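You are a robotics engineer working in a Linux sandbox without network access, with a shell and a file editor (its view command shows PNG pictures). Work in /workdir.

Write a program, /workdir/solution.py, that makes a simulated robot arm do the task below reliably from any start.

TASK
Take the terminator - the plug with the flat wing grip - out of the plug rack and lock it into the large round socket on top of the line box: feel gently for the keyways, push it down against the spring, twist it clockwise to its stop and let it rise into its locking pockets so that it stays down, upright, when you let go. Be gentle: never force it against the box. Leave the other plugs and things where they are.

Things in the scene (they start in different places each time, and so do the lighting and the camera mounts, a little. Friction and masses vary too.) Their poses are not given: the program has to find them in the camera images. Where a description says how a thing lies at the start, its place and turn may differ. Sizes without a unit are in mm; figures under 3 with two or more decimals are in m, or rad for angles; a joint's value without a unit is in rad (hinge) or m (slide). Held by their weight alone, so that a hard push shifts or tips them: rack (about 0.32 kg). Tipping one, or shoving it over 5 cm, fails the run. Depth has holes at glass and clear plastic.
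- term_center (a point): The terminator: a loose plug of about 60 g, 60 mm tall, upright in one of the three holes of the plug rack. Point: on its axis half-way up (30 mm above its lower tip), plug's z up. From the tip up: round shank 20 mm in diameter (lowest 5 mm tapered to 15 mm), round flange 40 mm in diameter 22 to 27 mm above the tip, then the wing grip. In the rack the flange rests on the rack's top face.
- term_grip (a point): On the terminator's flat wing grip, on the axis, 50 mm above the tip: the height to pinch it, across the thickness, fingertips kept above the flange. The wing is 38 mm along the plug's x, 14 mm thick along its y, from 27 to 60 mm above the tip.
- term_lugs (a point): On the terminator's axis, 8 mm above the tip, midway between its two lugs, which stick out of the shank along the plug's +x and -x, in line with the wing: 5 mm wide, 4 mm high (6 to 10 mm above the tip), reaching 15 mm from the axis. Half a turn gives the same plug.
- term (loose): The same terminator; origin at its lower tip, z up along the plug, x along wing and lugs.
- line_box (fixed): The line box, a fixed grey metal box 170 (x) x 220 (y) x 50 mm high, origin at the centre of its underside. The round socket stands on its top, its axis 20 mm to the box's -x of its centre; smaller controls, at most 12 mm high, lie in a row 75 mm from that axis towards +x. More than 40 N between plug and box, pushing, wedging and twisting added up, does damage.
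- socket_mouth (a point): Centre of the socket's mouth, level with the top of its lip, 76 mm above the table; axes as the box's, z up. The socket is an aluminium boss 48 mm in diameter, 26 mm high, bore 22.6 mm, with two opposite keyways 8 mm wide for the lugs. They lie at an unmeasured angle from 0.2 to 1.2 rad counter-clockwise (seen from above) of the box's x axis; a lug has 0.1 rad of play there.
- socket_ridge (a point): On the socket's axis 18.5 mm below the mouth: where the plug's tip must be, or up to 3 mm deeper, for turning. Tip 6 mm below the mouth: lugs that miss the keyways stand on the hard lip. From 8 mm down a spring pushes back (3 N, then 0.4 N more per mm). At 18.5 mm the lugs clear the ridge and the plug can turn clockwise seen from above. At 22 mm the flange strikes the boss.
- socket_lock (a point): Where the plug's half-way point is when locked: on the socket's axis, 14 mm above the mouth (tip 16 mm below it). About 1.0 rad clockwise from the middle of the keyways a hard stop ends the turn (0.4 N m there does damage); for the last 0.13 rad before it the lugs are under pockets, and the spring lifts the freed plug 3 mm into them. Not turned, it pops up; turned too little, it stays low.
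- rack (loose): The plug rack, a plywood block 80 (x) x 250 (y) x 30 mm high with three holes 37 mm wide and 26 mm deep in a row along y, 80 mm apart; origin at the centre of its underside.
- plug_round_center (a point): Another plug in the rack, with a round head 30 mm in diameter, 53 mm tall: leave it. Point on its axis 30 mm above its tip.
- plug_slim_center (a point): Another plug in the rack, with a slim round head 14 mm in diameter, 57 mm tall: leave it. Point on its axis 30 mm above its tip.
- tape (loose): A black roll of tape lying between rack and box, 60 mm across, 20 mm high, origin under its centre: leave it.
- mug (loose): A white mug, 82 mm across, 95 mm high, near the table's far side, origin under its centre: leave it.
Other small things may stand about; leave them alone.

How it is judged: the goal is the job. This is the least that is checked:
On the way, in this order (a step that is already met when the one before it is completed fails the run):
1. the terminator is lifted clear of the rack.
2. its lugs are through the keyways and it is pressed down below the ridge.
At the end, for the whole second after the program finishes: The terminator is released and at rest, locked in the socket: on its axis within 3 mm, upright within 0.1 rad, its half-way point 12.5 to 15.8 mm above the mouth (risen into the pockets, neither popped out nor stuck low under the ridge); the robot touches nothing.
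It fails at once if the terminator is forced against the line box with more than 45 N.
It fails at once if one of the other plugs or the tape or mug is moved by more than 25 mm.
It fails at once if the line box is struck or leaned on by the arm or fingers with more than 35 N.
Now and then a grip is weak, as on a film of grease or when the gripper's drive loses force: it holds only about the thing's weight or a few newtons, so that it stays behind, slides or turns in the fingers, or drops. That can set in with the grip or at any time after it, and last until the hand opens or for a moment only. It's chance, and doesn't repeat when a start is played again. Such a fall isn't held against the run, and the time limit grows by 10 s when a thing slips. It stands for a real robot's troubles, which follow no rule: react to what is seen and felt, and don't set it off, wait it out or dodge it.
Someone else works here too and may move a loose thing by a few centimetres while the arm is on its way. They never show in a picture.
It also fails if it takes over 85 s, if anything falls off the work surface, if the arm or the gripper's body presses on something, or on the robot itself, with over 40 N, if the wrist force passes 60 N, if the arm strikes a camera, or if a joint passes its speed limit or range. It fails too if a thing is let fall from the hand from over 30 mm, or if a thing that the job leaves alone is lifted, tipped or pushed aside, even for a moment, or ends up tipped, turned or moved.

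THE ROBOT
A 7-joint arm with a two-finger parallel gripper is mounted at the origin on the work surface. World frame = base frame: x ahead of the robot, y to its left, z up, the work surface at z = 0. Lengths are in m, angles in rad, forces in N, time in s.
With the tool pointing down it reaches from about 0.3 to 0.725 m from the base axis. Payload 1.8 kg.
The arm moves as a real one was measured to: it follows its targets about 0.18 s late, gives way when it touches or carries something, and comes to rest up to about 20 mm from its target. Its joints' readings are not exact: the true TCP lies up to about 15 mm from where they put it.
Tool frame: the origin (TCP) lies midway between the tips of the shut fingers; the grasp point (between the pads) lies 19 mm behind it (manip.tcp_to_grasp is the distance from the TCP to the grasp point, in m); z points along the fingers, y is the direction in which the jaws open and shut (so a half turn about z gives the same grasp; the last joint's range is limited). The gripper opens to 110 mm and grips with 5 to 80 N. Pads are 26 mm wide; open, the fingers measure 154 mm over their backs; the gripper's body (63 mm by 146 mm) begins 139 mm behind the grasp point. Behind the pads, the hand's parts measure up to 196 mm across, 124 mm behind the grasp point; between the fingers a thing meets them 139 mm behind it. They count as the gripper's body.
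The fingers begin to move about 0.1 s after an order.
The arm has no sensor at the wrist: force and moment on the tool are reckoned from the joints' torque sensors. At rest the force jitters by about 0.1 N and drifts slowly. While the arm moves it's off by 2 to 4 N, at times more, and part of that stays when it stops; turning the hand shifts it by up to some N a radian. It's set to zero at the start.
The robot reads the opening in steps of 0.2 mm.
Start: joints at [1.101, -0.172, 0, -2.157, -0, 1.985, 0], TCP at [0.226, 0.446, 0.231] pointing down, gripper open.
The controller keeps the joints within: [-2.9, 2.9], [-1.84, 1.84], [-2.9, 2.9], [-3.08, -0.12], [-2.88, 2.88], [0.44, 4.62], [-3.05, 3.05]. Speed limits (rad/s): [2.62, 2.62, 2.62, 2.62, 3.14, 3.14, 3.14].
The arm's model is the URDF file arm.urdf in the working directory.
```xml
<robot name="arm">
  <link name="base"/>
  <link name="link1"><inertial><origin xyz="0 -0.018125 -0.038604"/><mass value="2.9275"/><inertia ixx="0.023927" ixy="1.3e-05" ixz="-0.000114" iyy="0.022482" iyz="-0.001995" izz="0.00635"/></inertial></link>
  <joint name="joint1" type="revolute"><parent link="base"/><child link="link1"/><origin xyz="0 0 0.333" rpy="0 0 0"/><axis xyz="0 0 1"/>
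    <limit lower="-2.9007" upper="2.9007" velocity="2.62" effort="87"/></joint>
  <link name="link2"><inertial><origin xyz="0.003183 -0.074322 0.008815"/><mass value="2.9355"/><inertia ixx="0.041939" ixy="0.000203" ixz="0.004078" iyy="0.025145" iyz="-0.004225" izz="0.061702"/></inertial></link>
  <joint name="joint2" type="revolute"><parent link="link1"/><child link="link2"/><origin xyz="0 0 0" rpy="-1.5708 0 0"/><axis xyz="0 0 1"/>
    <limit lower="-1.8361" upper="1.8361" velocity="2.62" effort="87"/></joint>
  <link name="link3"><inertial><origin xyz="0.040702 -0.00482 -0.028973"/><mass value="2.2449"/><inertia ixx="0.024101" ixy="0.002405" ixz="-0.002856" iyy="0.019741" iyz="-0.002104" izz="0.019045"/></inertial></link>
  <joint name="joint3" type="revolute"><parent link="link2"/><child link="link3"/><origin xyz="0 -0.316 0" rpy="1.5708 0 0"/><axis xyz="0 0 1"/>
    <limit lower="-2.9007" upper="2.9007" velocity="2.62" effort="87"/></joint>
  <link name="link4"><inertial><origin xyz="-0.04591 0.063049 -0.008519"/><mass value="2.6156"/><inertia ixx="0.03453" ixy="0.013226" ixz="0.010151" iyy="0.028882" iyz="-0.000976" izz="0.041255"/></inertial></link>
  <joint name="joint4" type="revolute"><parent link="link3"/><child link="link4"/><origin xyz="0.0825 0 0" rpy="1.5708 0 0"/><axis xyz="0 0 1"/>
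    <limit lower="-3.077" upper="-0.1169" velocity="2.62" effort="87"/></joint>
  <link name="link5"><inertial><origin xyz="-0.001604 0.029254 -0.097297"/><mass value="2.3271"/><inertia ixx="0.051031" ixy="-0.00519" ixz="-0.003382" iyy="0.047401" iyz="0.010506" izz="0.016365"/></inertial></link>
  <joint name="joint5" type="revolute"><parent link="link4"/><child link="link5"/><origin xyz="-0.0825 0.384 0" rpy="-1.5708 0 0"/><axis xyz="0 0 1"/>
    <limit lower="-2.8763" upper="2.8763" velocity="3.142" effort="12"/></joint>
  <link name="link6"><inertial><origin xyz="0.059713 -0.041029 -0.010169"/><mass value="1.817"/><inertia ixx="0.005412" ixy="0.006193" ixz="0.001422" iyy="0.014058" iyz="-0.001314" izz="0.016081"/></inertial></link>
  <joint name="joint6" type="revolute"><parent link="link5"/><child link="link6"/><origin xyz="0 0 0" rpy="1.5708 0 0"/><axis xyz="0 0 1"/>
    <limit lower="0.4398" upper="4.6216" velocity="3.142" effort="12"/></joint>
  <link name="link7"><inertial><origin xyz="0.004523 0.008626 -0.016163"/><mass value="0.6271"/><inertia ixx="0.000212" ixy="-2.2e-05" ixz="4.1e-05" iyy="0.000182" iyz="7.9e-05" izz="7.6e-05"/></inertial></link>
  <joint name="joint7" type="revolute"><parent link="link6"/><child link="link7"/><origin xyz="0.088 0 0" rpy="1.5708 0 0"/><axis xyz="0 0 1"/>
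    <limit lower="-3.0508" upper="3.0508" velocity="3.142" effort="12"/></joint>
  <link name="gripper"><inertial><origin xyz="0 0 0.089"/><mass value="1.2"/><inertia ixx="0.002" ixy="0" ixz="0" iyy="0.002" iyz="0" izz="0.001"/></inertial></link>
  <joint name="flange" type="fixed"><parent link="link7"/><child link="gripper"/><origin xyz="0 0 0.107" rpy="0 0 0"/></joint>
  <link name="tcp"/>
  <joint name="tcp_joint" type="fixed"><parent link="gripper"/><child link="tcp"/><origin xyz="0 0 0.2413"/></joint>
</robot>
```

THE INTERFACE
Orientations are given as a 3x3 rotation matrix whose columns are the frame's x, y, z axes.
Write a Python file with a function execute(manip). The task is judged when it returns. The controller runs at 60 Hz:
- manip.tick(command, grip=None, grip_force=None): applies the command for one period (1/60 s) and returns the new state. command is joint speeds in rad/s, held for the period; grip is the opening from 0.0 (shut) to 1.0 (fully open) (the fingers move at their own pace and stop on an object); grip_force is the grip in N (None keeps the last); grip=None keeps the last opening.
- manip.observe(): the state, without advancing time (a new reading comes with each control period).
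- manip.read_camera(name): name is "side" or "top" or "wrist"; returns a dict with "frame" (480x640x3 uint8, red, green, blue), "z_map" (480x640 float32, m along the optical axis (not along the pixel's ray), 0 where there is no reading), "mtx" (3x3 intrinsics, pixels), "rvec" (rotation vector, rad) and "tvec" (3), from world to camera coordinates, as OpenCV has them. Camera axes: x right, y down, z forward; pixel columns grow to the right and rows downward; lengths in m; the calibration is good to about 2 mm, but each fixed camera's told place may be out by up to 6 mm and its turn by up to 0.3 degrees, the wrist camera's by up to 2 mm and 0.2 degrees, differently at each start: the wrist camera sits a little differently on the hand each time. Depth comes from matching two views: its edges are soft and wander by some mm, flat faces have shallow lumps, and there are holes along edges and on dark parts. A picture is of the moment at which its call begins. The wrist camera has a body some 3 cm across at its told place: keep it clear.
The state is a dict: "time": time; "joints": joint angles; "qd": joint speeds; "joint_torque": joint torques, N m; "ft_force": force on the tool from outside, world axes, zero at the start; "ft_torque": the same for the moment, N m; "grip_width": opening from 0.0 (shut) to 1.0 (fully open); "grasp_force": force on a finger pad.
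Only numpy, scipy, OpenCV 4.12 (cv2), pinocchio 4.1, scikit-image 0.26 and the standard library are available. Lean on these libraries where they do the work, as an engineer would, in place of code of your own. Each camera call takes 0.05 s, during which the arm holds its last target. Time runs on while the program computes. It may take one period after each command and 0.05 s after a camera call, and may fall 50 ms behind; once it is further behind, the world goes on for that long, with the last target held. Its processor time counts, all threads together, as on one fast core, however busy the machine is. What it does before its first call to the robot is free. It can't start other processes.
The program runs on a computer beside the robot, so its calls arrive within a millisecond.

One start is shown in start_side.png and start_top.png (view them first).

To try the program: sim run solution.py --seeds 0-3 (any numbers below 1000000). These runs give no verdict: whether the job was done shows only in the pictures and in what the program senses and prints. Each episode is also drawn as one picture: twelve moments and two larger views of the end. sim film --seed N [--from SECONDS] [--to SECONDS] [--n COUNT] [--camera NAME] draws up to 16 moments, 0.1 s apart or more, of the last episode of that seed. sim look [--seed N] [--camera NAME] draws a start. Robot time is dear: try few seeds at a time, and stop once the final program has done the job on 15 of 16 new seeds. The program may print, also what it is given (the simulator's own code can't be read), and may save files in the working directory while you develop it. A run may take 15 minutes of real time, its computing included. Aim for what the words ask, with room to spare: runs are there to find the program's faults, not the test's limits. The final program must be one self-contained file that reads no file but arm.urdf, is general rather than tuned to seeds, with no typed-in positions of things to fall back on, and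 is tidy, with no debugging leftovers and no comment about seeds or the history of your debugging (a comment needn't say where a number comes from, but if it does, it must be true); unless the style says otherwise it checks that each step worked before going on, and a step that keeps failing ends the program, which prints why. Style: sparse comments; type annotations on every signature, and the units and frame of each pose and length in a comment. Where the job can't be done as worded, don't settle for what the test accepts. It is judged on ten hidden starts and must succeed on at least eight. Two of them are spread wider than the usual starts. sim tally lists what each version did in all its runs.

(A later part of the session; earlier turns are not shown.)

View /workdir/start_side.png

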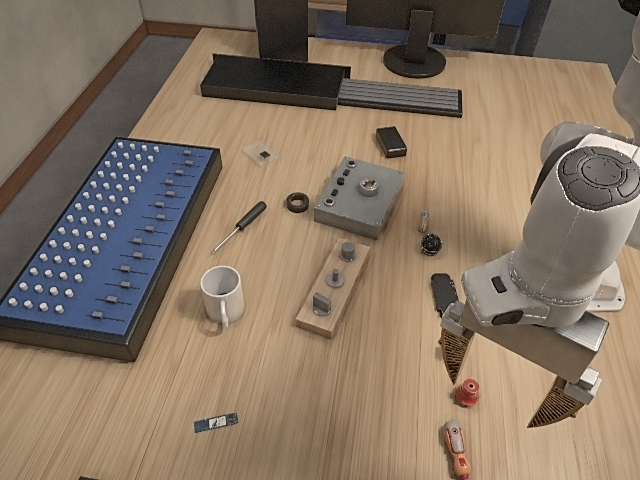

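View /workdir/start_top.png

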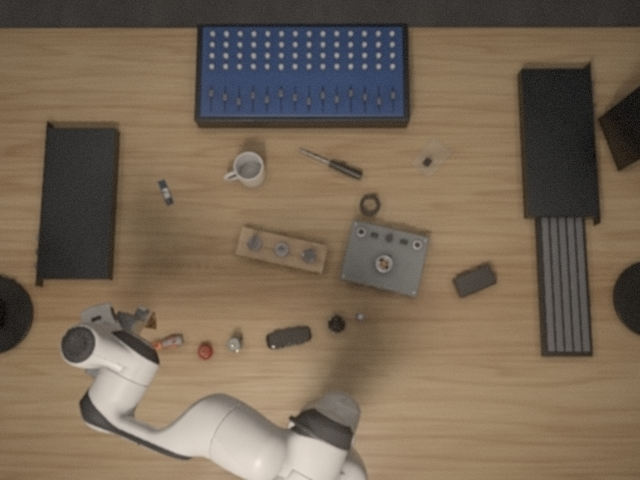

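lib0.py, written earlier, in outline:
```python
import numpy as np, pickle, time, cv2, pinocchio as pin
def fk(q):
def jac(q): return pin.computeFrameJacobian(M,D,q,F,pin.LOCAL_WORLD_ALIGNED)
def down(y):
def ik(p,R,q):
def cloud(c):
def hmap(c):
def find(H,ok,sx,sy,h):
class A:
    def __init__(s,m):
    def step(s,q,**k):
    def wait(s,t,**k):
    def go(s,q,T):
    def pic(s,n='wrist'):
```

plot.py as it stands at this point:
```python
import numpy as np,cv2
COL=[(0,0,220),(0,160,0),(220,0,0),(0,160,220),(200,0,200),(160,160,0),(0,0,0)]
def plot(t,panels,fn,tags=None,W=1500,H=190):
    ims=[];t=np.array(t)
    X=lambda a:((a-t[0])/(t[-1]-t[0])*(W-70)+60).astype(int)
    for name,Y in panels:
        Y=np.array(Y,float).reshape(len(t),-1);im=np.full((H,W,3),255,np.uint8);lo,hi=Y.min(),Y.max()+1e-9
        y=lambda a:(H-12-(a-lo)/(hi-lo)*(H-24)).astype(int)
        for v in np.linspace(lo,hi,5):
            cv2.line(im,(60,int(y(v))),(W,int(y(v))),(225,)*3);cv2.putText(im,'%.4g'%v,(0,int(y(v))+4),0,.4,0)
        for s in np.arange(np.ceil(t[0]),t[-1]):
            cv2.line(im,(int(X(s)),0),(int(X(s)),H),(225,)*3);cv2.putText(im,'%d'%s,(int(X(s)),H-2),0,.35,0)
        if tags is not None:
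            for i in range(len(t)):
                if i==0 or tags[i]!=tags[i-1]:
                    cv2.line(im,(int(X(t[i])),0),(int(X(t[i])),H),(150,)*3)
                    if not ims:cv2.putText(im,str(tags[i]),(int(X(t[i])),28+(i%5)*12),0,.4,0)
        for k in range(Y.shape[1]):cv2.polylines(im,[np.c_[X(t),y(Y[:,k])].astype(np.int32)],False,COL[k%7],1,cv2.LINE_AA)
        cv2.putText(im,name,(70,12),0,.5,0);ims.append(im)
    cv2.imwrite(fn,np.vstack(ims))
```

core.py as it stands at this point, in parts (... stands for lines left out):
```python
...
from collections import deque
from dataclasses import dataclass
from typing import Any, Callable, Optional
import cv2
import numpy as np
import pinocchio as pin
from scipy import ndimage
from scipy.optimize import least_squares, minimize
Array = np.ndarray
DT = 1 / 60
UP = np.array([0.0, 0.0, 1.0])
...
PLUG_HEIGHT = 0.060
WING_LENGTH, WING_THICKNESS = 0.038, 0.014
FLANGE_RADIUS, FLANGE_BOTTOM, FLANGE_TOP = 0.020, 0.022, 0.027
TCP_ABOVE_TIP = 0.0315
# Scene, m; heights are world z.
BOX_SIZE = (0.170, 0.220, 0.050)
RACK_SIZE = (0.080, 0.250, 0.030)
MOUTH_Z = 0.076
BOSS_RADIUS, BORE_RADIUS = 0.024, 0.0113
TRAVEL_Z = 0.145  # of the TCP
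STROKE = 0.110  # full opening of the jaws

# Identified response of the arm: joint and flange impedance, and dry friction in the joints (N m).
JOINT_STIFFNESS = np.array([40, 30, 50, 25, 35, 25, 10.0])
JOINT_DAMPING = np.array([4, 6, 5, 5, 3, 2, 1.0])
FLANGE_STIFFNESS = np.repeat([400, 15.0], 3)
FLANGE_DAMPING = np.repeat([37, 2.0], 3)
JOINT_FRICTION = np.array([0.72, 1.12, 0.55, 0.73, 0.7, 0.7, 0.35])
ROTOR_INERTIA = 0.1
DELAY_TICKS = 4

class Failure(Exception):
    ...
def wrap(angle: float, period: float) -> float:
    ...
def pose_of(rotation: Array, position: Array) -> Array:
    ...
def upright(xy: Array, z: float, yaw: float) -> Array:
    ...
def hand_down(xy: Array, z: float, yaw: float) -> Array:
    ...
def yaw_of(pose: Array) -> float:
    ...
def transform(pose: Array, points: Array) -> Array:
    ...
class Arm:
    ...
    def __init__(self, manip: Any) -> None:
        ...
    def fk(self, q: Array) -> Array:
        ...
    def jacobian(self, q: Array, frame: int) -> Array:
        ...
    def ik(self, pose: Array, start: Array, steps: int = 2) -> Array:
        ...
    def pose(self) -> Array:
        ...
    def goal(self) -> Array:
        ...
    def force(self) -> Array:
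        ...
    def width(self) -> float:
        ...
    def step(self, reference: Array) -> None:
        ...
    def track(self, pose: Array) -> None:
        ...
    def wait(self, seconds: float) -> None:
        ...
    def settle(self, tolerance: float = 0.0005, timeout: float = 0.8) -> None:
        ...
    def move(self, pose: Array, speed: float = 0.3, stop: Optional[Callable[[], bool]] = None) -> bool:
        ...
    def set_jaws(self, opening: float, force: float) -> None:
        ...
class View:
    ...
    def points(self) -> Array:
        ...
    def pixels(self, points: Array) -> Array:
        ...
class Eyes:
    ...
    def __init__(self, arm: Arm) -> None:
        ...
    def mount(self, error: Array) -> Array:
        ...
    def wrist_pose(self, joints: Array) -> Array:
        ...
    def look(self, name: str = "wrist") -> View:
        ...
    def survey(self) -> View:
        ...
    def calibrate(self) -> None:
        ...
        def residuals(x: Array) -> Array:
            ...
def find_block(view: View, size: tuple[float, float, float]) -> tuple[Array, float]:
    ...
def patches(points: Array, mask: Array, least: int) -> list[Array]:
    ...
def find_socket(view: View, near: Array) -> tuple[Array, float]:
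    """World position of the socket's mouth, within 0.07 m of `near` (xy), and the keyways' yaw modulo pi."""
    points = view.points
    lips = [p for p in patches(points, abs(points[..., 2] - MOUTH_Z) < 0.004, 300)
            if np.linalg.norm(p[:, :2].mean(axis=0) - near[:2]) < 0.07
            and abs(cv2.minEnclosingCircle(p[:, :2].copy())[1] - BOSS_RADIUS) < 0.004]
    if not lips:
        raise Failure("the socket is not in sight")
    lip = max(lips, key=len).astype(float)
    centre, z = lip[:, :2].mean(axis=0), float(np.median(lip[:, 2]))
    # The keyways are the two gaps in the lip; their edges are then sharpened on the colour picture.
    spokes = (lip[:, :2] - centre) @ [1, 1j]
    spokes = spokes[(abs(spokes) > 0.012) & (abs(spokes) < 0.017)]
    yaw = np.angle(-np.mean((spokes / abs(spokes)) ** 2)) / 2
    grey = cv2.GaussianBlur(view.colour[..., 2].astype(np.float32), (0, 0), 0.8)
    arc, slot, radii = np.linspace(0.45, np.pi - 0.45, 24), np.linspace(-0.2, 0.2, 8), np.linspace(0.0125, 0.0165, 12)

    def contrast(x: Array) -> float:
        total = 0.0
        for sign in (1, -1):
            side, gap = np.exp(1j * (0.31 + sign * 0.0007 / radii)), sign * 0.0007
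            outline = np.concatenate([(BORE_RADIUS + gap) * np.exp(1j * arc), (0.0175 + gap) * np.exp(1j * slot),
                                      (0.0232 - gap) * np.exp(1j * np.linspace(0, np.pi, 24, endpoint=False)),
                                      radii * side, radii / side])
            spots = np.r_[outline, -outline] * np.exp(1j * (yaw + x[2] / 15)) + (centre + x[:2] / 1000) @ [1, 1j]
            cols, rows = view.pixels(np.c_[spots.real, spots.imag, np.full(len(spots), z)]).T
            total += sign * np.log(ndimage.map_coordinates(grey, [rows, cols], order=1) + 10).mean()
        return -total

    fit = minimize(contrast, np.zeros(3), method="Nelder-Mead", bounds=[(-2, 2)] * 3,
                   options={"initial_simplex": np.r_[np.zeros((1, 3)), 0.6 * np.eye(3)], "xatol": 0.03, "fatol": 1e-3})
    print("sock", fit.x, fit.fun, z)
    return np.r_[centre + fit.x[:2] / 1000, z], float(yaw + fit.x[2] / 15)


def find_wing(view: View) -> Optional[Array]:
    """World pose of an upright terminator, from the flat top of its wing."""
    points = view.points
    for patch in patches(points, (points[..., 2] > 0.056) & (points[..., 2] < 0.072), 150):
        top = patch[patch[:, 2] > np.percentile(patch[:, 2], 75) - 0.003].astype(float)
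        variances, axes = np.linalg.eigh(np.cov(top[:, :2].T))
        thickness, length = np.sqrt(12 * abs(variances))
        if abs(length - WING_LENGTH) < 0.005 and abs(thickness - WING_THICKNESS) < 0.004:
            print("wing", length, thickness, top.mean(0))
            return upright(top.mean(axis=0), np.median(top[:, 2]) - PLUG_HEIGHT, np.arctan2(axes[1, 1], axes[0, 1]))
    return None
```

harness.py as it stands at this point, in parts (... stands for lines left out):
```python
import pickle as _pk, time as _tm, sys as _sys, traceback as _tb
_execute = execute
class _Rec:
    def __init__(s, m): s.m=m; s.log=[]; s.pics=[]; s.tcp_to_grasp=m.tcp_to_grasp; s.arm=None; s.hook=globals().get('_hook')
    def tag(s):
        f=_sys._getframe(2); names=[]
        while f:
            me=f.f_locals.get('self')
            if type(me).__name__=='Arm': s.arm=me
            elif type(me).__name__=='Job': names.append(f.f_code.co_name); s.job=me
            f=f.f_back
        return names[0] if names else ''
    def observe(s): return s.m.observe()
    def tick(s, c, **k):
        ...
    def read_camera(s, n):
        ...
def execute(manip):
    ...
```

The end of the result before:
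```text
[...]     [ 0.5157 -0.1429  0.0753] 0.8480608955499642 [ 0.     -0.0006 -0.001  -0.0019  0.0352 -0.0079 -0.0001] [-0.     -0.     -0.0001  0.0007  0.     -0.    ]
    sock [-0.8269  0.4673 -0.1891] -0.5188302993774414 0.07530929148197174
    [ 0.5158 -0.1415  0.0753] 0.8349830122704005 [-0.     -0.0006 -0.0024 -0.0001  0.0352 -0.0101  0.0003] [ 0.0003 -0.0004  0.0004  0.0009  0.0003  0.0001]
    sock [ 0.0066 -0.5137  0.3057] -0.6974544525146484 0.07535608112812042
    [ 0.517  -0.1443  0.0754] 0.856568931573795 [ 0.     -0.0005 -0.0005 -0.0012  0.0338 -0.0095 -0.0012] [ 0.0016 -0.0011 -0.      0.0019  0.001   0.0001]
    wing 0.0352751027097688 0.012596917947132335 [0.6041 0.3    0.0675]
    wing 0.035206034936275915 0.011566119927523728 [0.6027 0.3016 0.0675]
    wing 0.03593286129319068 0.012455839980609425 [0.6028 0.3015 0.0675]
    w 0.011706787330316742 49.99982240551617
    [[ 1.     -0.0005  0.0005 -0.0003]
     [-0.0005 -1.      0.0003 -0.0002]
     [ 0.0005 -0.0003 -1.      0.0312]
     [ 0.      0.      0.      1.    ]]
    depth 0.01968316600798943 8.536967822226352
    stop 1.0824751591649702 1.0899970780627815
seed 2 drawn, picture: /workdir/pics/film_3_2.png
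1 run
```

```bash
cd /workdir; cat > tr.py <<'E'
from lib0 import *
from plot import plot
import glob,sys
def load(n=-1):
    import os
    return pickle.load(open(n if isinstance(n,str) else sorted(glob.glob('d/r_*'),key=os.path.getmtime)[n],'rb'))
if __name__=='__main__':
    o=load(sys.argv[1] if 'pkl' in sys.argv[1] else int(sys.argv[1]));t0,t1=map(float,sys.argv[2:4]);L=[l for l in o['log'] if t0<=l['time']<=t1]
    g=lambda k:np.array([l[k] for l in L])
    T=np.array([fk(q) for q in g('joints')+g('off')]);R=np.array([fk(q) for q in g('ref')+g('off')])
    yaw=lambda T:np.arctan2(T[:,1,0],T[:,0,0])
    plot(g('time'),[('z',np.c_[T[:,2,3],R[:,2,3]]*1e3),('err',np.clip(T-R,-.004,.004)[:,:3,3]*1e3),('yaw',np.c_[yaw(T),yaw(R)]),('F,press',np.c_[g('ft_force'),g('press')]),('Tz, eff7, tau7',np.c_[g('ft_torque')[:,2],g('eff')[:,6],g('joint_torque')[:,6]]),('width',np.clip(g('grip_width')*110,0,20)),('gf',g('grasp_force'))],'d/a.png',g('tag'))
    ims=[]
    for c in o['pics']:
        if c['name']=='wrist' and t0<=c['s']['time']<=t1:
            z=c['z_map'];h=cv2.applyColorMap(np.clip((.29-z)/.1*255,0,255).astype(np.uint8),cv2.COLORMAP_TURBO);h[z==0]=0
            im=cv2.resize(np.vstack([c['frame'][190:350,280:440,::-1],h[190:350,280:440]]),None,fx=2,fy=2,interpolation=cv2.INTER_CUBIC);cv2.putText(im,'%s %.1f'%(c['tag'],c['s']['time']),(3,14),0,.5,(255,)*3);ims.append(im)
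    ims=ims[-10:];ims+=[ims[0]*0]*(10-len(ims));cv2.imwrite('d/b.png',np.vstack([np.hstack(ims[:5]),np.hstack(ims[5:])]))
E
python3 tr.py -1 11 40
```

View /workdir/d/a.png

View /workdir/d/b.png

View /workdir/pics/film_3_2.png

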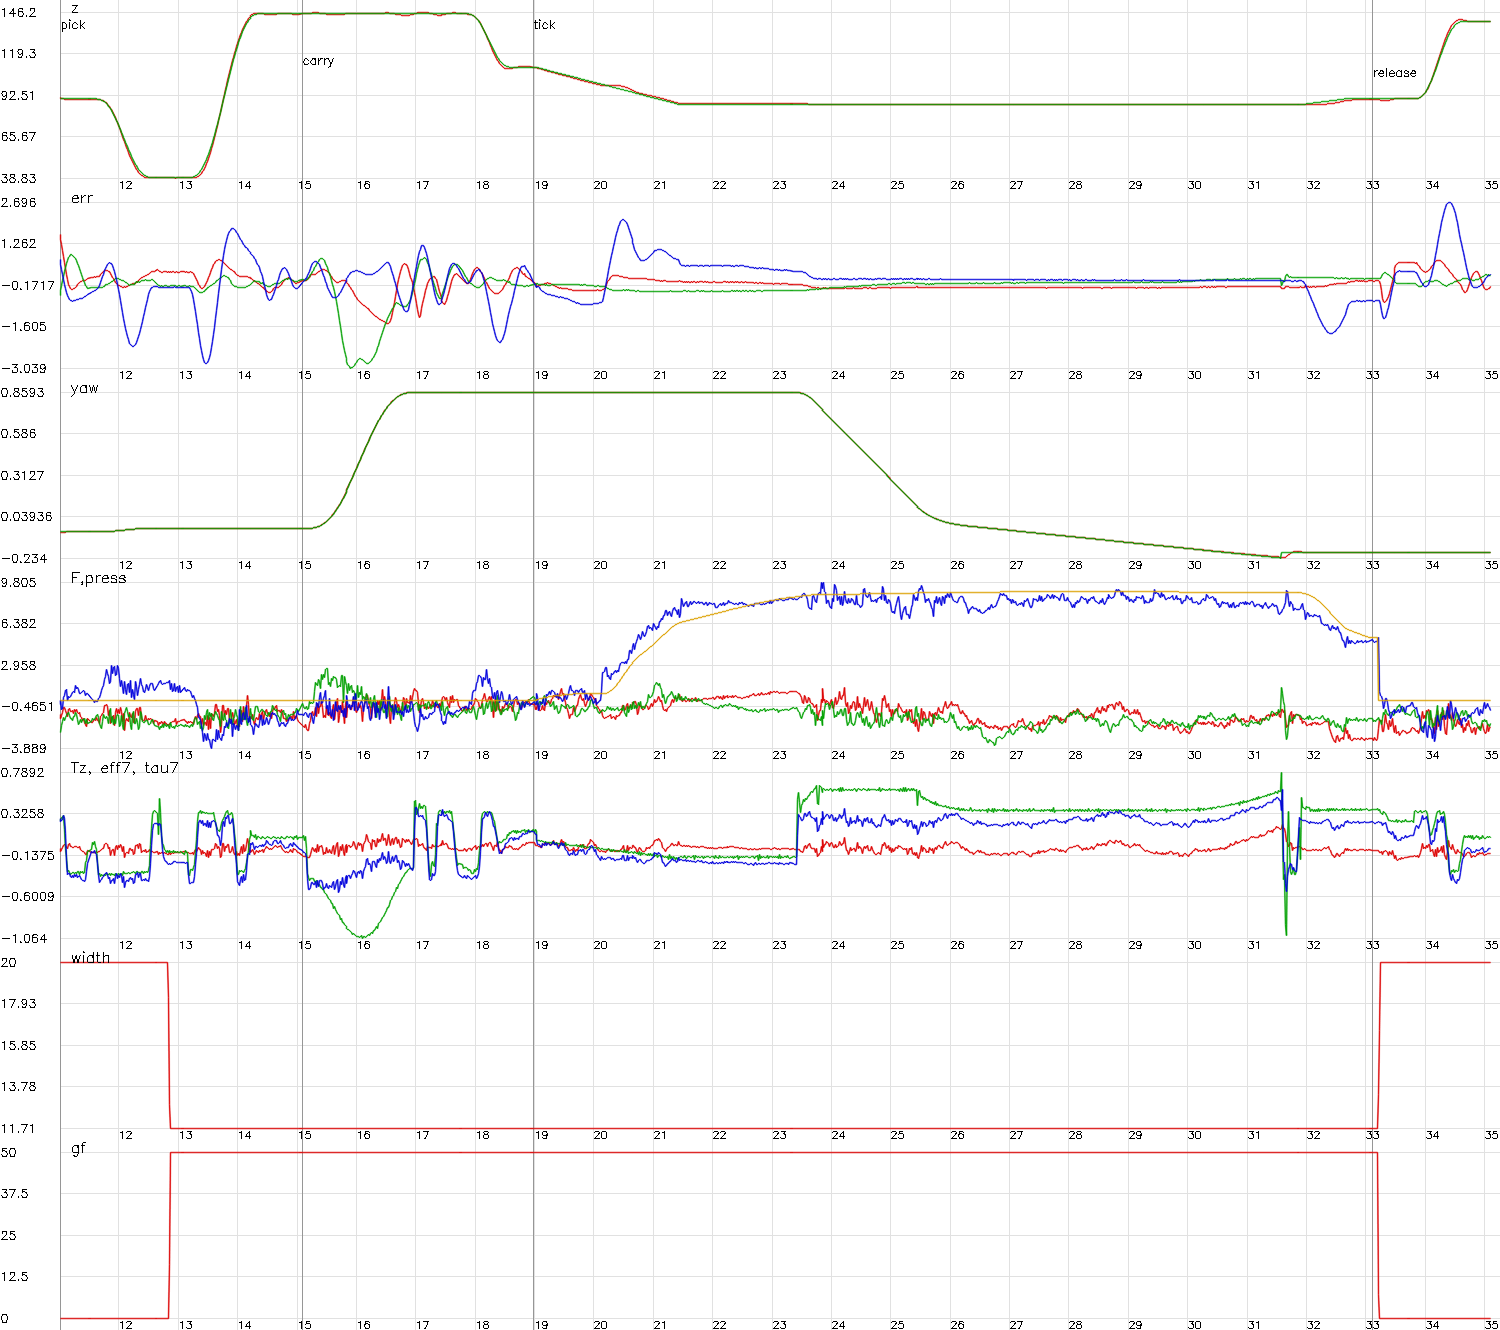

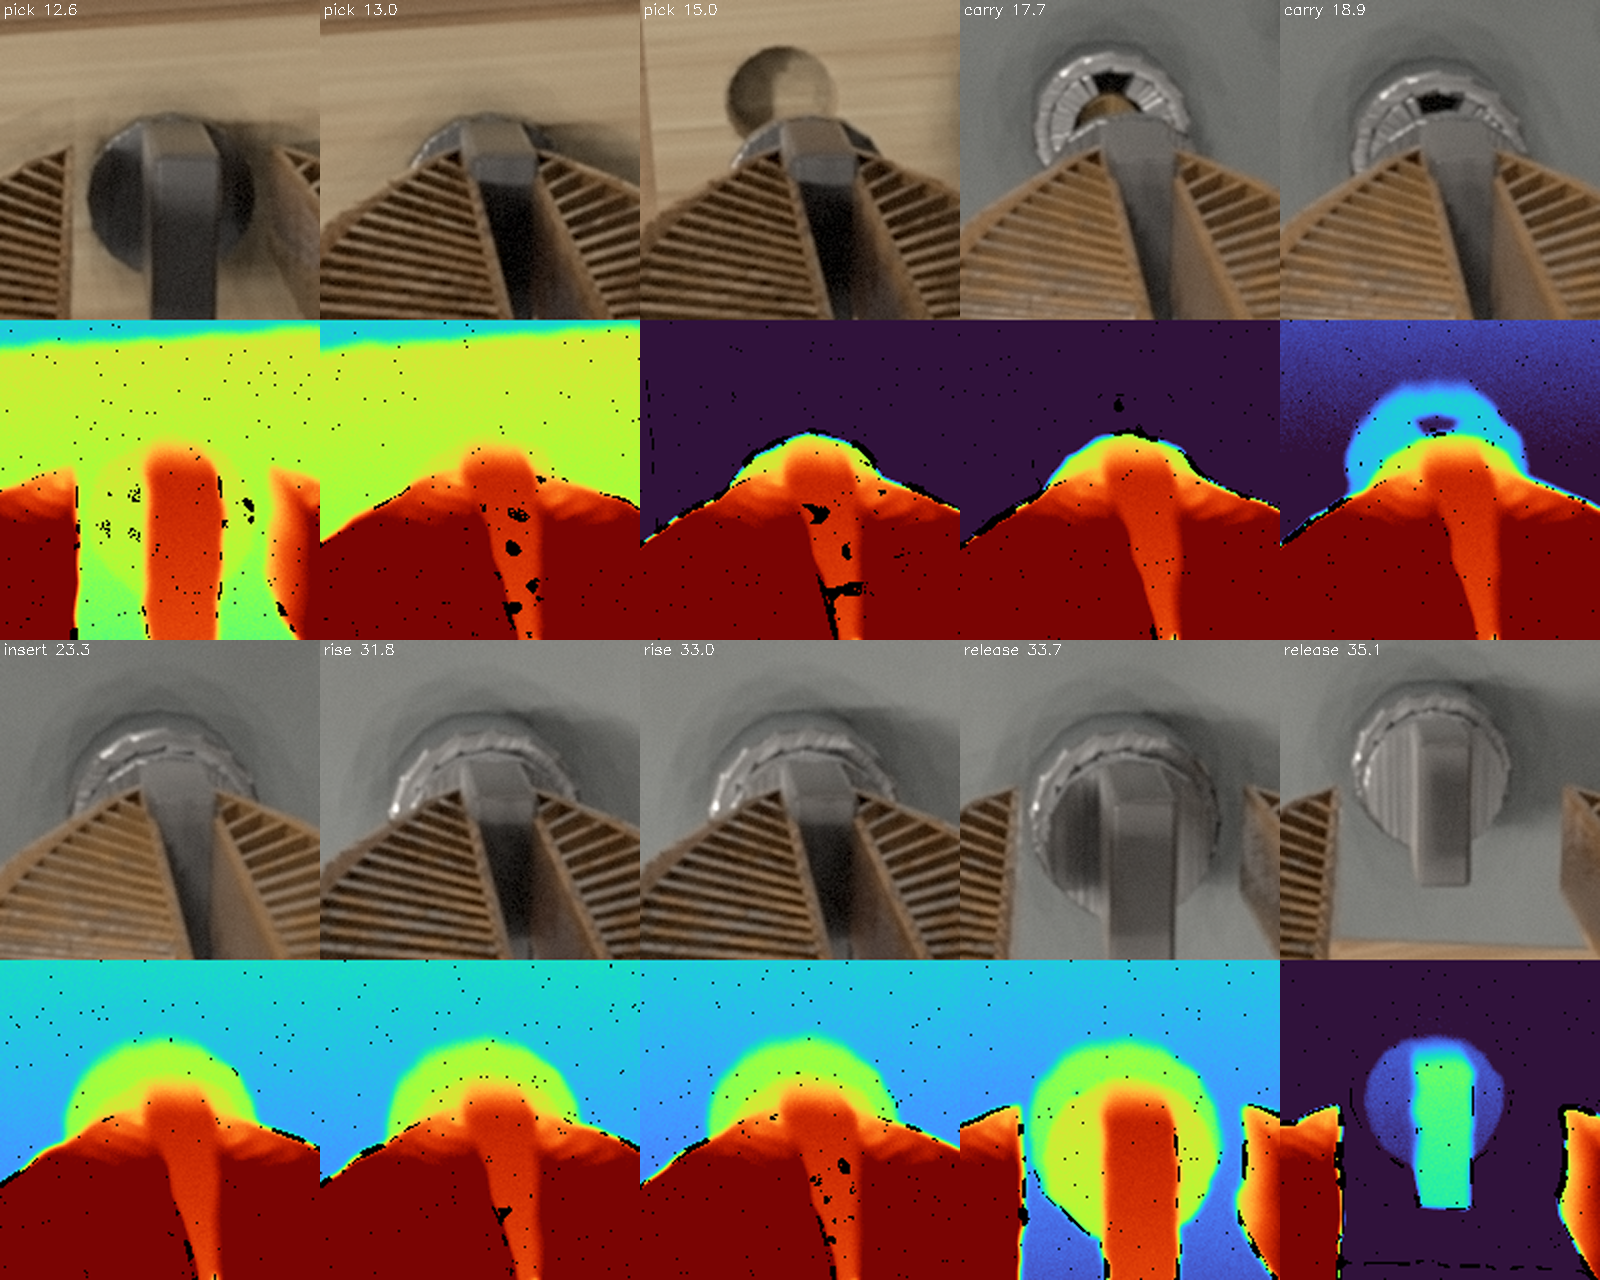

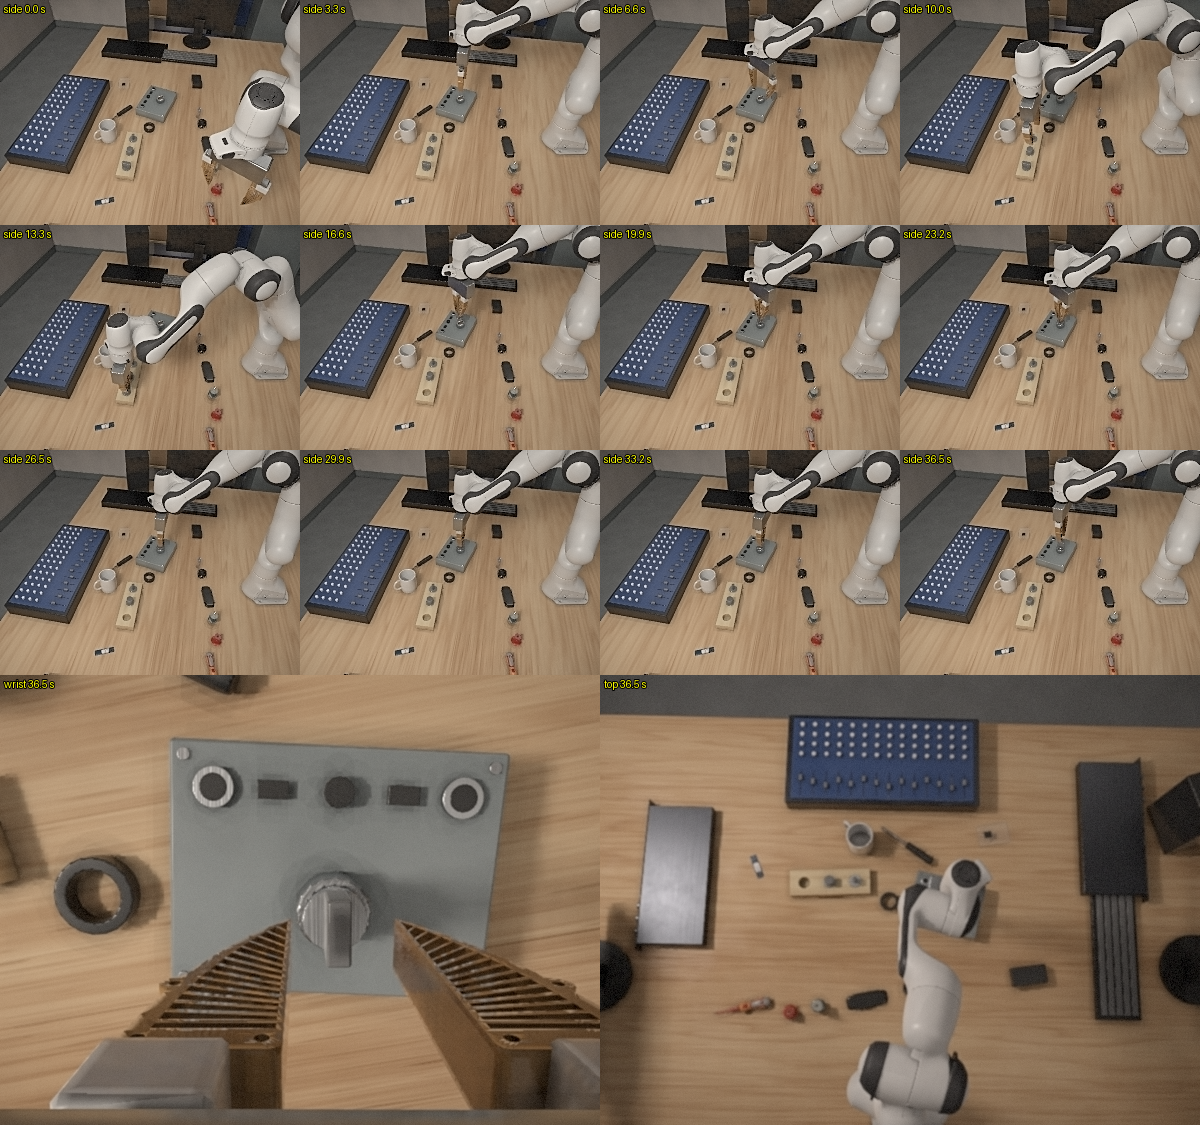

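```bash
cd /workdir; cat >> core.py <<'E'


def plug_distance(points: Array) -> Array:
    """Signed distance (m) of points in the plug frame from the plug's surface, lugs left out."""

    def solid(*excess: Array) -> Array:
        stack = np.stack(excess)
        return np.linalg.norm(np.maximum(stack, 0), axis=0) + np.minimum(stack.max(axis=0), 0)

    def slab(low: float, high: float) -> Array:
        return abs(z - (low + high) / 2) - (high - low) / 2

    x, y, z = points.T
    radius = np.hypot(x, y)
    return np.min([solid(radius - 0.010, slab(0, FLANGE_TOP)),
                   solid(radius - FLANGE_RADIUS, slab(FLANGE_BOTTOM, FLANGE_TOP)),
                   solid(abs(x) - WING_LENGTH / 2, abs(y) - WING_THICKNESS / 2, slab(FLANGE_BOTTOM, PLUG_HEIGHT))], axis=0)


def find_hold(view: View, mount: Array, guess: Array) -> Optional[Array]:
    """Pose of the pinched plug in the tool frame, from the strip of it that shows between the fingers."""
    points = transform(mount, view.local[150:, 280:460].reshape(-1, 3))
    points = points[(abs(points[:, 1]) < 0.003) & (abs(points[:, 0]) < 0.04) & (abs(points[:, 2] + 0.01) < 0.035)]
    points = points[plug_distance(transform(np.linalg.inv(guess), points)) < 0.025]
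    if len(points) < 150:
        return None
    points = points[:: len(points) // 300 + 1]

    def hold(x: Array) -> Array:
        return guess @ pose_of(pin.exp3(np.array([0, x[2] * 30, 0])), [x[0] - 0.05 * np.sin(x[2] * 30), 0, x[1] + 0.05 * (1 - np.cos(x[2] * 30))])

    def misfit(x: Array) -> Array:
        return plug_distance(transform(np.linalg.inv(hold(x)), points))

    x = np.array([0, np.median(transform(np.linalg.inv(guess), points)[:, 2]) - PLUG_HEIGHT, 0])
    for scale in (0.002, 0.0005):
        x = least_squares(misfit, x, loss="cauchy", f_scale=scale, max_nfev=25, gtol=None).x
    print(len(points), np.mean(abs(misfit(x)) < 0.001), x * [1e3, 1e3, 30])
    return hold(x) if np.mean(abs(misfit(x)) < 0.0015) > 0.6 else None
E
cat > ev.py <<'E'
from tr import load
import numpy as np,core,sys,time
np.set_printoptions(precision=4,suppress=True,linewidth=170)
class Fake:
    def observe(s):return s.c['s']
    def read_camera(s,n):return s.c
def views(o,mod=core):
    f=Fake();f.c=o['pics'][0];a=mod.Arm(f);e=mod.Eyes(a)
    for c in o['pics']:
        f.c=c;a.offsets=o['pics'][-1]['off'];e.mount_error=o['pics'][-1]['me'];yield c,e.look(c['name']),e
if __name__=='__main__':
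  for c,v,e in views(load(-1)):
    print(c['tag'],c['s']['time'],end=' ')
    if c['name']!='wrist':continue
    t=time.time()
    if c['tag']=='sock':print(core.find_socket(v,np.array([.516,-.143])))
    elif c['s']['grip_width']<.2:core.find_hold(v,e.mount(e.mount_error),core.hand_down(np.zeros(2),.0312,0))
    else:
        P=v.points;m=(P[...,2]>.117)&(P[...,2]<.123)&(np.linalg.norm(P[...,:2]-[.517,-.144],axis=-1)<.015);print(np.median(P[m],0) if m.any() else '')
    print('   ',time.time()-t)
E
python3 ev.py
```

```text
sock 0.0 sock 0.05 sock 3.5583 sock [-0.8454  0.0184  1.551 ] -0.6180324554443359 0.07529933750629425
(array([ 0.5188, -0.1402,  0.0753]), 0.854263312396213)
    0.019043684005737305
sock 4.9583 sock [-0.8244  0.4679 -0.187 ] -0.5188369750976562 0.07522319257259369
(array([ 0.5188, -0.1401,  0.0752]), 0.8386245030318508)
    0.014972448348999023
sock 6.9583 sock [ 0.021  -0.4894  0.3941] -0.697087287902832 0.0752800852060318
(array([ 0.5189, -0.1402,  0.0753]), 0.8638979525553652)
    0.013720512390136719
pick 9.8917 
    0.0182342529296875
pick 11.475 
    0.009712934494018555
pick 12.5917 
    0.012647151947021484
pick 13.0417 282 0.5425531914893617 [-1.4669  0.1802  0.0046]
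    0.01800060272216797
pick 15.025 248 0.8104838709677419 [-1.7707  0.209   0.0014]
    0.011075258255004883
carry 17.725 286 0.8181818181818182 [-1.7474  0.3799  0.014 ]
    0.012813091278076172
carry 18.9083 291 0.8006872852233677 [-1.6443  0.2881  0.0178]
    0.011108636856079102
insert 23.2917 272 0.7095588235294118 [-1.4357  0.1978  0.0165]
    0.014166593551635742
rise 31.825 272 0.7426470588235294 [-1.582   0.2622  0.0076]
    0.013548612594604492
rise 33.0417 264 0.6742424242424242 [-1.8189  0.2957  0.0199]
    0.01459050178527832
release 33.6917 [ 0.5178 -0.1401  0.1201]
    0.01178598403930664
release 35.0917 [ 0.5182 -0.1401  0.1201]
    0.013575315475463867
```

```bash
cd /workdir; python3 - <<'E'
s=open('core.py').read()
s=s.replace('JOINT_DAMPING = np.array([4, 6, 5, 5, 3, 2, 1.0])','JOINT_DAMPING = np.array([4.5, 6.5, 5.5, 5.5, 3.5, 2.5, 1.55])')
s=s.replace('''    print("sock", fit.x, fit.fun, z)
    return np.r_[centre + fit.x[:2] / 1000, z]''','''    return np.r_[centre + fit.x[:2] / 1000, MOUTH_Z]''')
s=s[:s.index('def find_wing')]+'''def find_wing(view: View, tip_z: float, near: Array, reach: float) -> Optional[Array]:
    """World pose of an upright terminator with its tip near height `tip_z`, within `reach` of `near` (xy)."""
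    points = view.points
    for patch in patches(points, abs(points[..., 2] - tip_z - PLUG_HEIGHT) < 0.012, 150):
        top = patch[patch[:, 2] > np.percentile(patch[:, 2], 75) - 0.004].astype(float)
        centre = top[:, :2].mean(axis=0)
        variances, axes = np.linalg.eigh(np.cov(top[:, :2].T))
        thickness, length = np.sqrt(12 * abs(variances))
        if (abs(length - WING_LENGTH) < 0.006 and abs(thickness - WING_THICKNESS) < 0.005
                and np.linalg.norm(centre - near[:2]) < reach):
            middle = top[np.argsort(np.linalg.norm(top[:, :2] - centre, axis=1))[: len(top) // 4]]
            return upright(centre, np.median(middle[:, 2]) - PLUG_HEIGHT, np.arctan2(axes[1, 1], axes[0, 1]))
    return None


'''+s[s.index('def plug_distance'):s.index('def find_hold')]+'''def find_hold(view: View, mount: Array, guess: Array) -> Optional[Array]:
    """Pose of the pinched plug in the tool frame, from the strip of it that shows between the fingers."""
    points = transform(mount, view.local[150:, 280:460].reshape(-1, 3))
    points = points[(abs(points[:, 1]) < 0.003) & (abs(points[:, 0]) < 0.04) & (abs(points[:, 2] + 0.018) < 0.027)]
    if len(points) < 150:
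        return None
    points = points[:: len(points) // 300 + 1]
    to_top = upright(np.zeros(2), PLUG_HEIGHT, 0)

    def hold(x: Array) -> Array:
        """The jaws leave the plug free to slide along and down the pads and to pitch."""
        return guess @ to_top @ pose_of(pin.exp3(np.array([0, 30 * x[2], 0])), np.array([x[0], 0, x[1]])) @ np.linalg.inv(to_top)

    def misfit(x: Array) -> Array:
        return plug_distance(transform(np.linalg.inv(hold(x)), points))

    x = np.array([0, np.median(transform(np.linalg.inv(guess), points)[:, 2]) - PLUG_HEIGHT, 0])
    for scale in (0.002, 0.0005):
        x = least_squares(misfit, x, loss="cauchy", f_scale=scale, max_nfev=25, gtol=None).x
    return hold(x) if np.mean(abs(misfit(x)) < 0.002) > 0.5 else None


'''
s=s.replace('''TRAVEL_Z =''','''RACKED_Z = RACK_SIZE[2] - FLANGE_BOTTOM  # of the tip
# Socket: depths of the tip below the mouth, m, and the clockwise turn from keyways to stop, rad.
THROUGH_DEPTH, LOCKED_DEPTH, TURNING_DEPTH = 0.010, 0.016, 0.0202
FULL_TURN = 1.0
TRAVEL_Z =''').replace('''STROKE = 0.110  # full opening of the jaws
''','''STROKE = 0.110  # full opening of the jaws
GRIP_FORCE = 50.0
''')
open('core.py','w').write(s)
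h=open('harness.py').read()
h=h.replace("return names[0] if names else ''","names=[n for n in names if n not in ('steer','<lambda>','travel')];return names[0] if names else ''").replace("tag=t,","tag=t, cmd=c.copy(),")
open('harness.py','w').write(h)
E
cat > job.py <<'E'
class Job:
    def __init__(self, manip: Any) -> None:
        self.arm = Arm(manip)
        self.eyes = Eyes(self.arm)
        self.overview = self.eyes.look("top")
        self.rack, self.rack_yaw = find_block(self.overview, RACK_SIZE)  # world xy and yaw
        self.mouth = np.r_[find_block(self.overview, BOX_SIZE)[0], MOUTH_Z]  # world
        self.key_yaw = 0.0  # world yaw of the keyways
        self.hold = np.eye(4)  # plug in the tool frame
        self.hold_seen = np.eye(4)  # the same as the wrist camera last made it out
        self.axis = np.zeros(2)  # world xy at which the plug is steered

    def say(self, text: str) -> None:
        print(f"{self.arm.state['time']:5.1f} s  {text}")

    @property
    def plug(self) -> Array:
        """World pose of the held plug."""
        return self.arm.pose @ self.hold

    @property
    def depth(self) -> float:
        """Depth of the held plug's tip below the mouth, m."""
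        return MOUTH_Z - self.plug[2, 3]

    @property
    def turned(self) -> float:
        """Clockwise turn of the held plug from the keyways, rad."""
        return wrap(self.key_yaw - yaw_of(self.plug), 2 * np.pi)

    def travel(self, pose: Array, speed: float = 0.3, limit: float = 15.0) -> None:
        """Move the TCP to a world pose, and give up if the force changes by more than `limit`."""
        arm = self.arm
        start, resting = arm.goal, arm.force
        if not arm.move(pose, speed, lambda: np.linalg.norm(arm.force - resting) > limit):
            arm.move(start, 0.1)
            raise Failure("the hand met something on its way")
        arm.settle()

    def clear(self, z: float = TRAVEL_Z) -> None:
        """Raise the TCP to at least world height z."""
        goal = self.arm.goal
        if goal[2, 3] < z - 0.002:
            goal[2, 3] = z
            self.arm.move(goal, 0.15)

    def survey_socket(self) -> None:
        """Look at the socket from both ends of the turn, which also places the camera on the hand."""
        eyes = self.eyes
        keys = []
        for turn in (None, FULL_TURN, 0.0):
            if turn is None:
                self.travel(hand_down(self.mouth[:2] - [0.03, 0], 0.17, 0))
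            else:
                self.travel(hand_down(self.mouth, 0.11, self.key_yaw - turn))
            view = eyes.survey()
            mouth, key = find_socket(view, self.mouth)
            seen = transform(np.linalg.inv(view.pose), mouth)
            eyes.sockets.append((view.joints, seen))
            eyes.calibrate()
            self.mouth = transform(eyes.wrist_pose(view.joints), seen)
            self.key_yaw = wrap(key - (keys[0] if keys else 0.6), np.pi) + (keys[0] if keys else 0.6)
            keys.append(self.key_yaw)
        if np.ptp(keys) > 0.2:
            raise Failure("the views of the keyways disagree")
        self.key_yaw = float(np.mean(keys))
        self.say(f"socket at {self.mouth[:2].round(4)}, keyways at {self.key_yaw:.2f} rad")

    def search_rack(self) -> Optional[Array]:
        """World pose of the terminator if it stands in the rack."""
        self.clear()
        self.arm.opening = STROKE
        behind = self.rack - 0.04 * np.array([np.cos(self.rack_yaw), np.sin(self.rack_yaw)])
        for z in (0.17, 0.22):
            self.travel(hand_down(behind, z, self.rack_yaw))
            plug = find_wing(self.eyes.survey(), RACKED_Z, self.rack, 0.2)
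            if plug is not None:
                return plug
        return None

    def grasp(self, plug: Array) -> None:
        """Pinch the wing of the upright plug at about this world pose, looking again at each height."""
        arm = self.arm
        arm.opening = 0.046
        heights = [TCP_ABOVE_TIP + 0.05, TCP_ABOVE_TIP]
        yaw = wrap(yaw_of(plug) - yaw_of(arm.goal), np.pi) + yaw_of(arm.goal)
        for _ in range(6):
            close = len(heights) == 1
            self.travel(hand_down(plug[:2, 3], plug[2, 3] + heights[0], yaw), 0.07 if close else 0.2, 10.0)
            plug = find_wing(self.eyes.look(), plug[2, 3], plug[:2, 3], 0.07)
            if plug is None:
                raise Failure("the terminator is not where it was")
            yaw += wrap(yaw_of(plug) - yaw, np.pi)
            miss = np.linalg.norm(plug[:2, 3] - arm.pose[:2, 3])
            if close and miss < 0.002:
                break
            if miss < 0.01:
                heights = heights[-1:]
            elif close:
                heights = [TCP_ABOVE_TIP + 0.05, TCP_ABOVE_TIP]
                self.clear(plug[2, 3] + heights[0])
        else:
            raise Failure("the hand does not come to rest over the wing")
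        arm.touching = True
        arm.set_jaws(0.0, GRIP_FORCE)
        along, _, down = transform(np.linalg.inv(arm.pose), plug[:3, 3])
        self.hold = hand_down(np.array([along, 0]), down, 0)
        seen = self.see_hold()
        if seen is None:
            raise Failure("the jaws did not close on the wing")
        self.hold_seen = seen

    def see_hold(self) -> Optional[Array]:
        if not WING_THICKNESS - 0.005 < self.arm.width < WING_THICKNESS + 0.004:
            return None
        return find_hold(self.eyes.look(), self.eyes.mount(self.eyes.mount_error), self.hold)

    def slipped(self) -> bool:
        """Whether the plug has moved in the fingers since the last look; its hold is kept up to date."""
        seen = self.see_hold()
        if seen is None:
            raise Failure("the terminator is no longer held")
        change = seen @ np.linalg.inv(self.hold_seen)
        wing_top = transform(self.hold, UP * PLUG_HEIGHT)
        slide = np.linalg.norm(transform(change, wing_top) - wing_top)
        pitch = np.linalg.norm(pin.log3(change[:3, :3]))
        print('   hold',round(slide*1e3,1),round(pitch,3),self.arm.width,self.arm.state['grasp_force'])
        if slide < 0.0013 and pitch < 0.05:
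            return False
        self.say(f"the plug slipped {1000 * slide:.1f} mm and {pitch:.2f} rad in the fingers")
        self.hold, self.hold_seen = change @ self.hold, seen
        return True

    def holding_at(self, xy: Array, z: float, yaw: float) -> Array:
        """World pose of the TCP that holds the plug upright with its tip at (xy, z)."""
        return upright(xy, z, yaw) @ np.linalg.inv(self.hold)

    def let_go(self) -> None:
        self.arm.press = 0.0
        self.arm.set_jaws(0.046, GRIP_FORCE)
        self.arm.touching = False

    def lift(self) -> None:
        """Draw the plug up to travelling height; if it slips, put it back while that is still easy."""
        arm = self.arm
        home = self.plug
        arm.touching = False
        for z in (home[2, 3] + 0.025, TRAVEL_Z - TCP_ABOVE_TIP):
            arm.move(self.holding_at(home[:2, 3], z, yaw_of(home)), 0.12)
            arm.wait(0.1)
            if self.slipped():
                resting = arm.force
                arm.move(self.holding_at(home[:2, 3], home[2, 3] + 0.001, yaw_of(home)), 0.05,
                         lambda: arm.force[2] - resting[2] > 7)
                raise Failure("the grip is weak")

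    def carry(self) -> None:
        """Bring the tip to just above the mouth, with the lugs over the keyways."""
        arm = self.arm
        if not arm.move(self.holding_at(self.mouth, TRAVEL_Z - TCP_ABOVE_TIP, self.key_yaw), 0.3,
                        lambda: arm.width < WING_THICKNESS / 2):
            raise Failure("the terminator fell out of the hand")
        for _ in range(3):
            self.slipped()
            self.travel(self.holding_at(self.mouth, MOUTH_Z + 0.005, self.key_yaw), 0.08, 10.0)
            if not self.slipped():
                return

    def steer(self, depth: float, turn: float, most: float, sway: Array = np.zeros(2)) -> None:
        """One period of leading the tip to a depth (m) and clockwise turn, pressing with `most` N at most."""
        arm = self.arm
        depth = min(depth, self.depth + 0.002)
        arm.press = float(np.clip(arm.press + 4000 * DT * (depth - self.depth), 0, most))
        arm.track(self.holding_at(self.axis + sway, MOUTH_Z - depth, self.key_yaw - turn))
        if np.linalg.norm(arm.force) > 25:
            raise Failure("the plug binds in the socket")

    def enter(self) -> None:
        """Lower the plug lightly; if the lip stops it, rock and sway it until the lugs drop into the keyways."""
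        depth, turn = self.depth, self.turned
        feeling = 0.0
        while self.depth < THROUGH_DEPTH:
            depth = min(depth + 0.012 * DT, self.depth + 0.002)
            turn -= np.clip(turn, -0.5 * DT, 0.5 * DT)
            if self.arm.press > 5.4 or feeling > 0:
                feeling += DT
            if feeling > 6:
                raise Failure(f"no keyways felt, {1000 * self.depth:.1f} mm down")
            grown = max(feeling - 0.3, 0)
            sway = min(0.0015 * grown, 0.005) * np.array([np.cos(7 * grown), np.sin(7 * grown)])
            self.steer(depth, turn + min(0.08 * grown, 0.3) * np.sin(3 * grown), 5.5, sway)
        if feeling > 0.5:
            self.say(f"felt for the keyways for {feeling:.1f} s")
            self.axis, self.key_yaw = self.plug[:2, 3], self.key_yaw - self.turned

    def press_down(self) -> None:
        depth, turn = self.depth, self.turned
        for _ in range(round(3 / DT)):
            depth = min(depth + 0.012 * DT, TURNING_DEPTH)
            self.steer(depth, turn, 12.0)
            if self.depth > TURNING_DEPTH - 0.0007:
                break
        else:
            raise Failure(f"the plug sticks {1000 * self.depth:.1f} mm down")

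    def twist(self) -> float:
        """Turn clockwise until the last joint's effort rises at the stop; returns the turn, rad."""
        turn, speed = self.turned, 0.0
        efforts = []
        while turn < FULL_TURN + 0.3:
            speed = min(speed + DT, np.clip(2 * (FULL_TURN - 0.08 - turn), 0.12, 0.4))
            turn += speed * DT
            self.steer(TURNING_DEPTH, turn, 12.0)
            efforts.append(self.arm.effort[6] - self.arm.friction[6])
            free = np.clip(np.median(efforts[15:]), 0, 0.1) if len(efforts) > 30 else 0.1
            if len(efforts) > 10 and np.median(efforts[-3:]) > free + 0.11:
                return self.turned
        raise Failure("no stop was felt")

    def ease_off(self, turn: float) -> None:
        """Unwind the pads from the stop and let the spring lift the plug."""
        for u in np.linspace(0, 1, 20):
            self.steer(TURNING_DEPTH, turn - 0.06 * u, 12.0)
        for u in np.linspace(0, 1, 50):
            self.steer(TURNING_DEPTH + u * (LOCKED_DEPTH - TURNING_DEPTH), turn - 0.06, 9.0 - 6 * u)

    def lock(self) -> None:
        self.axis = self.mouth[:2]
        self.arm.touching = True
        self.enter()
        self.press_down()
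        if self.slipped():
            raise Failure("the grip is weak")
        turn = self.twist()
        self.say(f"stopped after {turn:.2f} rad, {1000 * self.depth:.1f} mm down")
        self.ease_off(turn)

    def search_socket(self) -> Optional[Array]:
        """World pose of the terminator if it stands in the socket."""
        self.clear(0.15)
        self.travel(hand_down(self.mouth, 0.15, yaw_of(self.arm.goal)))
        return find_wing(self.eyes.look(), MOUTH_Z - 0.012, self.mouth, 0.012)

    def is_locked(self, plug: Array) -> bool:
        depth = MOUTH_Z - plug[2, 3]
        turn = FULL_TURN + wrap(self.key_yaw - FULL_TURN - yaw_of(plug), np.pi)
        self.say(f"the free plug stands {1000 * depth:.1f} mm down, turned {turn:.2f} rad")
        return abs(depth - LOCKED_DEPTH) < 0.0013 and abs(turn - FULL_TURN) < 0.3

    def over_socket(self) -> bool:
        return np.linalg.norm(self.arm.pose[:2, 3] - self.mouth[:2]) < 0.04

    def run(self) -> None:
        self.survey_socket()
        plug = self.search_rack()
        for _ in range(5):
            if plug is None:
                raise Failure("the terminator is not in sight")
            try:
                self.grasp(plug)
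                if not self.over_socket():
                    self.lift()
                    self.carry()
                self.lock()
            except Failure as failure:
                self.say(str(failure))
            self.let_go()
            plug = self.search_socket() if self.over_socket() else None
            if plug is not None and self.is_locked(plug):
                return
            if plug is None:
                plug = self.search_rack()
        raise Failure("the terminator would not lock")


def execute(manip: Any) -> None:
    try:
        Job(manip).run()
        print("The terminator is locked.")
    except Failure as failure:
        print(f"Giving up: {failure}.")
E
cat core.py job.py harness.py > dev.py; sim run dev.py --seeds 3-8
```

```text
seed 3: ran (28.57 s, 0.18 s of it while the program computed)
  peaks (forces smoothed over 0.04 s; joint_speed as a share of its limit): {'wrist_N': 7.24, 'joint_speed': 0.44}
  printed:
    d/r_24368614000.pkl
      6.0 s  socket at [0.5551 0.1732], keyways at 0.32 rad
       hold 0.5 0.015 0.011706787330316742 49.99857568936932
       hold 0.0 0.001 0.011706787330316742 49.99856161481148
       hold 0.6 0.027 0.011706787330316742 49.99850685178899
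       hold 0.6 0.035 0.011706787330316742 49.99853450563023
       hold 0.2 0.02 0.011706787330316742 49.99893166770562
     23.8 s  stopped after 1.07 rad, 20.3 mm down
     27.2 s  the free plug stands 15.5 mm down, turned 1.00 rad
    The terminator is locked.
seed 4: ran (28.57 s, 0.18 s of it while the program computed)
  peaks (forces smoothed over 0.04 s; joint_speed as a share of its limit): {'wrist_N': 9.15, 'joint_speed': 0.69}
  printed:
    d/r_24368615709.pkl
      6.4 s  socket at [ 0.4516 -0.1009], keyways at 0.68 rad
       hold 0.2 0.002 0.011706787330316742 49.99283831299181
       hold 0.1 0.007 0.011706787330316742 49.992780911798036
       hold 0.2 0.011 0.011706787330316742 49.99287787756657
       hold 0.1 0.004 0.011706787330316742 49.99283984457179
       hold 0.2 0.006 0.011706787330316742 49.99368742341176
     24.0 s  stopped after 1.04 rad, 20.2 mm down
     27.2 s  the free plug stands 15.6 mm down, turned 0.96 rad
    The terminator is locked.
seed 5: ran (29.58 s, 0.18 s of it while the program computed)
  peaks (forces smoothed over 0.04 s; joint_speed as a share of its limit): {'wrist_N': 6.86, 'joint_speed': 0.44}
  printed:
    d/r_24368614538.pkl
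      6.1 s  socket at [0.4923 0.2987], keyways at 0.84 rad
       hold 0.2 0.024 0.011706787330316742 49.98819041818933
       hold 0.0 0.009 0.011706787330316742 49.98822764349825
       hold 0.1 0.002 0.011706787330316742 49.9883104986111
       hold 0.4 0.02 0.011706787330316742 49.98821084062001
       hold 0.1 0.012 0.011706787330316742 49.989717388561985
     25.0 s  stopped after 1.06 rad, 20.3 mm down
     28.2 s  the free plug stands 15.9 mm down, turned 1.00 rad
    The terminator is locked.
seed 6: ran (30.65 s, 0.18 s of it while the program computed)
  peaks (forces smoothed over 0.04 s; joint_speed as a share of its limit): {'wrist_N': 6.97, 'joint_speed': 0.56}
  printed:
    d/r_24368658427.pkl
      6.7 s  socket at [ 0.4415 -0.2619], keyways at 0.28 rad
       hold 0.2 0.002 0.011706787330316742 50.00007272947187
       hold 0.4 0.007 0.011706787330316742 50.00007376367648
       hold 0.5 0.0 0.011706787330316742 50.00003762774213
       hold 0.3 0.006 0.011706787330316742 49.9998993389454
       hold 0.3 0.01 0.011706787330316742 50.000183790343726
     26.1 s  stopped after 1.07 rad, 20.2 mm down
     29.3 s  the free plug stands 15.6 mm down, turned 1.02 rad
    The terminator is locked.
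seed 7: ran (28.55 s, 0.15 s of it while the program computed)
  peaks (forces smoothed over 0.04 s; joint_speed as a share of its limit): {'wrist_N': 7.01, 'joint_speed': 0.44}
  printed:
    d/r_24415364091.pkl
      6.0 s  socket at [0.5225 0.3149], keyways at 0.96 rad
       hold 0.3 0.016 0.011706787330316742 49.99797865191795
       hold 0.1 0.002 0.011706787330316742 49.9979269366122
       hold 0.4 0.006 0.011706787330316742 49.99801079427925
       hold 0.1 0.009 0.011706787330316742 49.997892839564884
       hold 0.2 0.004 0.011706787330316742 49.99821188803253
     24.0 s  stopped after 1.07 rad, 20.2 mm down
     27.2 s  the free plug stands 15.4 mm down, turned 0.99 rad
    The terminator is locked.
seed 8: ran (30.66 s, 0.17 s of it while the program computed)
  peaks (forces smoothed over 0.04 s; joint_speed as a share of its limit): {'wrist_N': 7.16, 'joint_speed': 0.49}
  printed:
    d/r_24418034547.pkl
      6.5 s  socket at [ 0.5081 -0.2116], keyways at 0.49 rad
       hold 0.2 0.009 0.011706787330316742 49.99960809307595
       hold 0.3 0.015 0.011706787330316742 49.99951579593471
       hold 0.2 0.018 0.011706787330316742 49.99949531342281
       hold 0.2 0.011 0.011706787330316742 49.999556768980256
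       hold 0.3 0.011 0.011706787330316742 49.99978650314006
     26.2 s  stopped after 1.06 rad, 20.2 mm down
     29.3 s  the free plug stands 15.9 mm down, turned 1.00 rad
    The terminator is locked.
seed 3 drawn, picture: /workdir/pics/film_9_3.png
seed 4 drawn, picture: /workdir/pics/film_9_4.png
seed 5 drawn, picture: /workdir/pics/film_9_5.png
seed 6 drawn, picture: /workdir/pics/film_9_6.png
seed 7 drawn, picture: /workdir/pics/film_9_7.png
seed 8 drawn, picture: /workdir/pics/film_9_8.png
6 run
```

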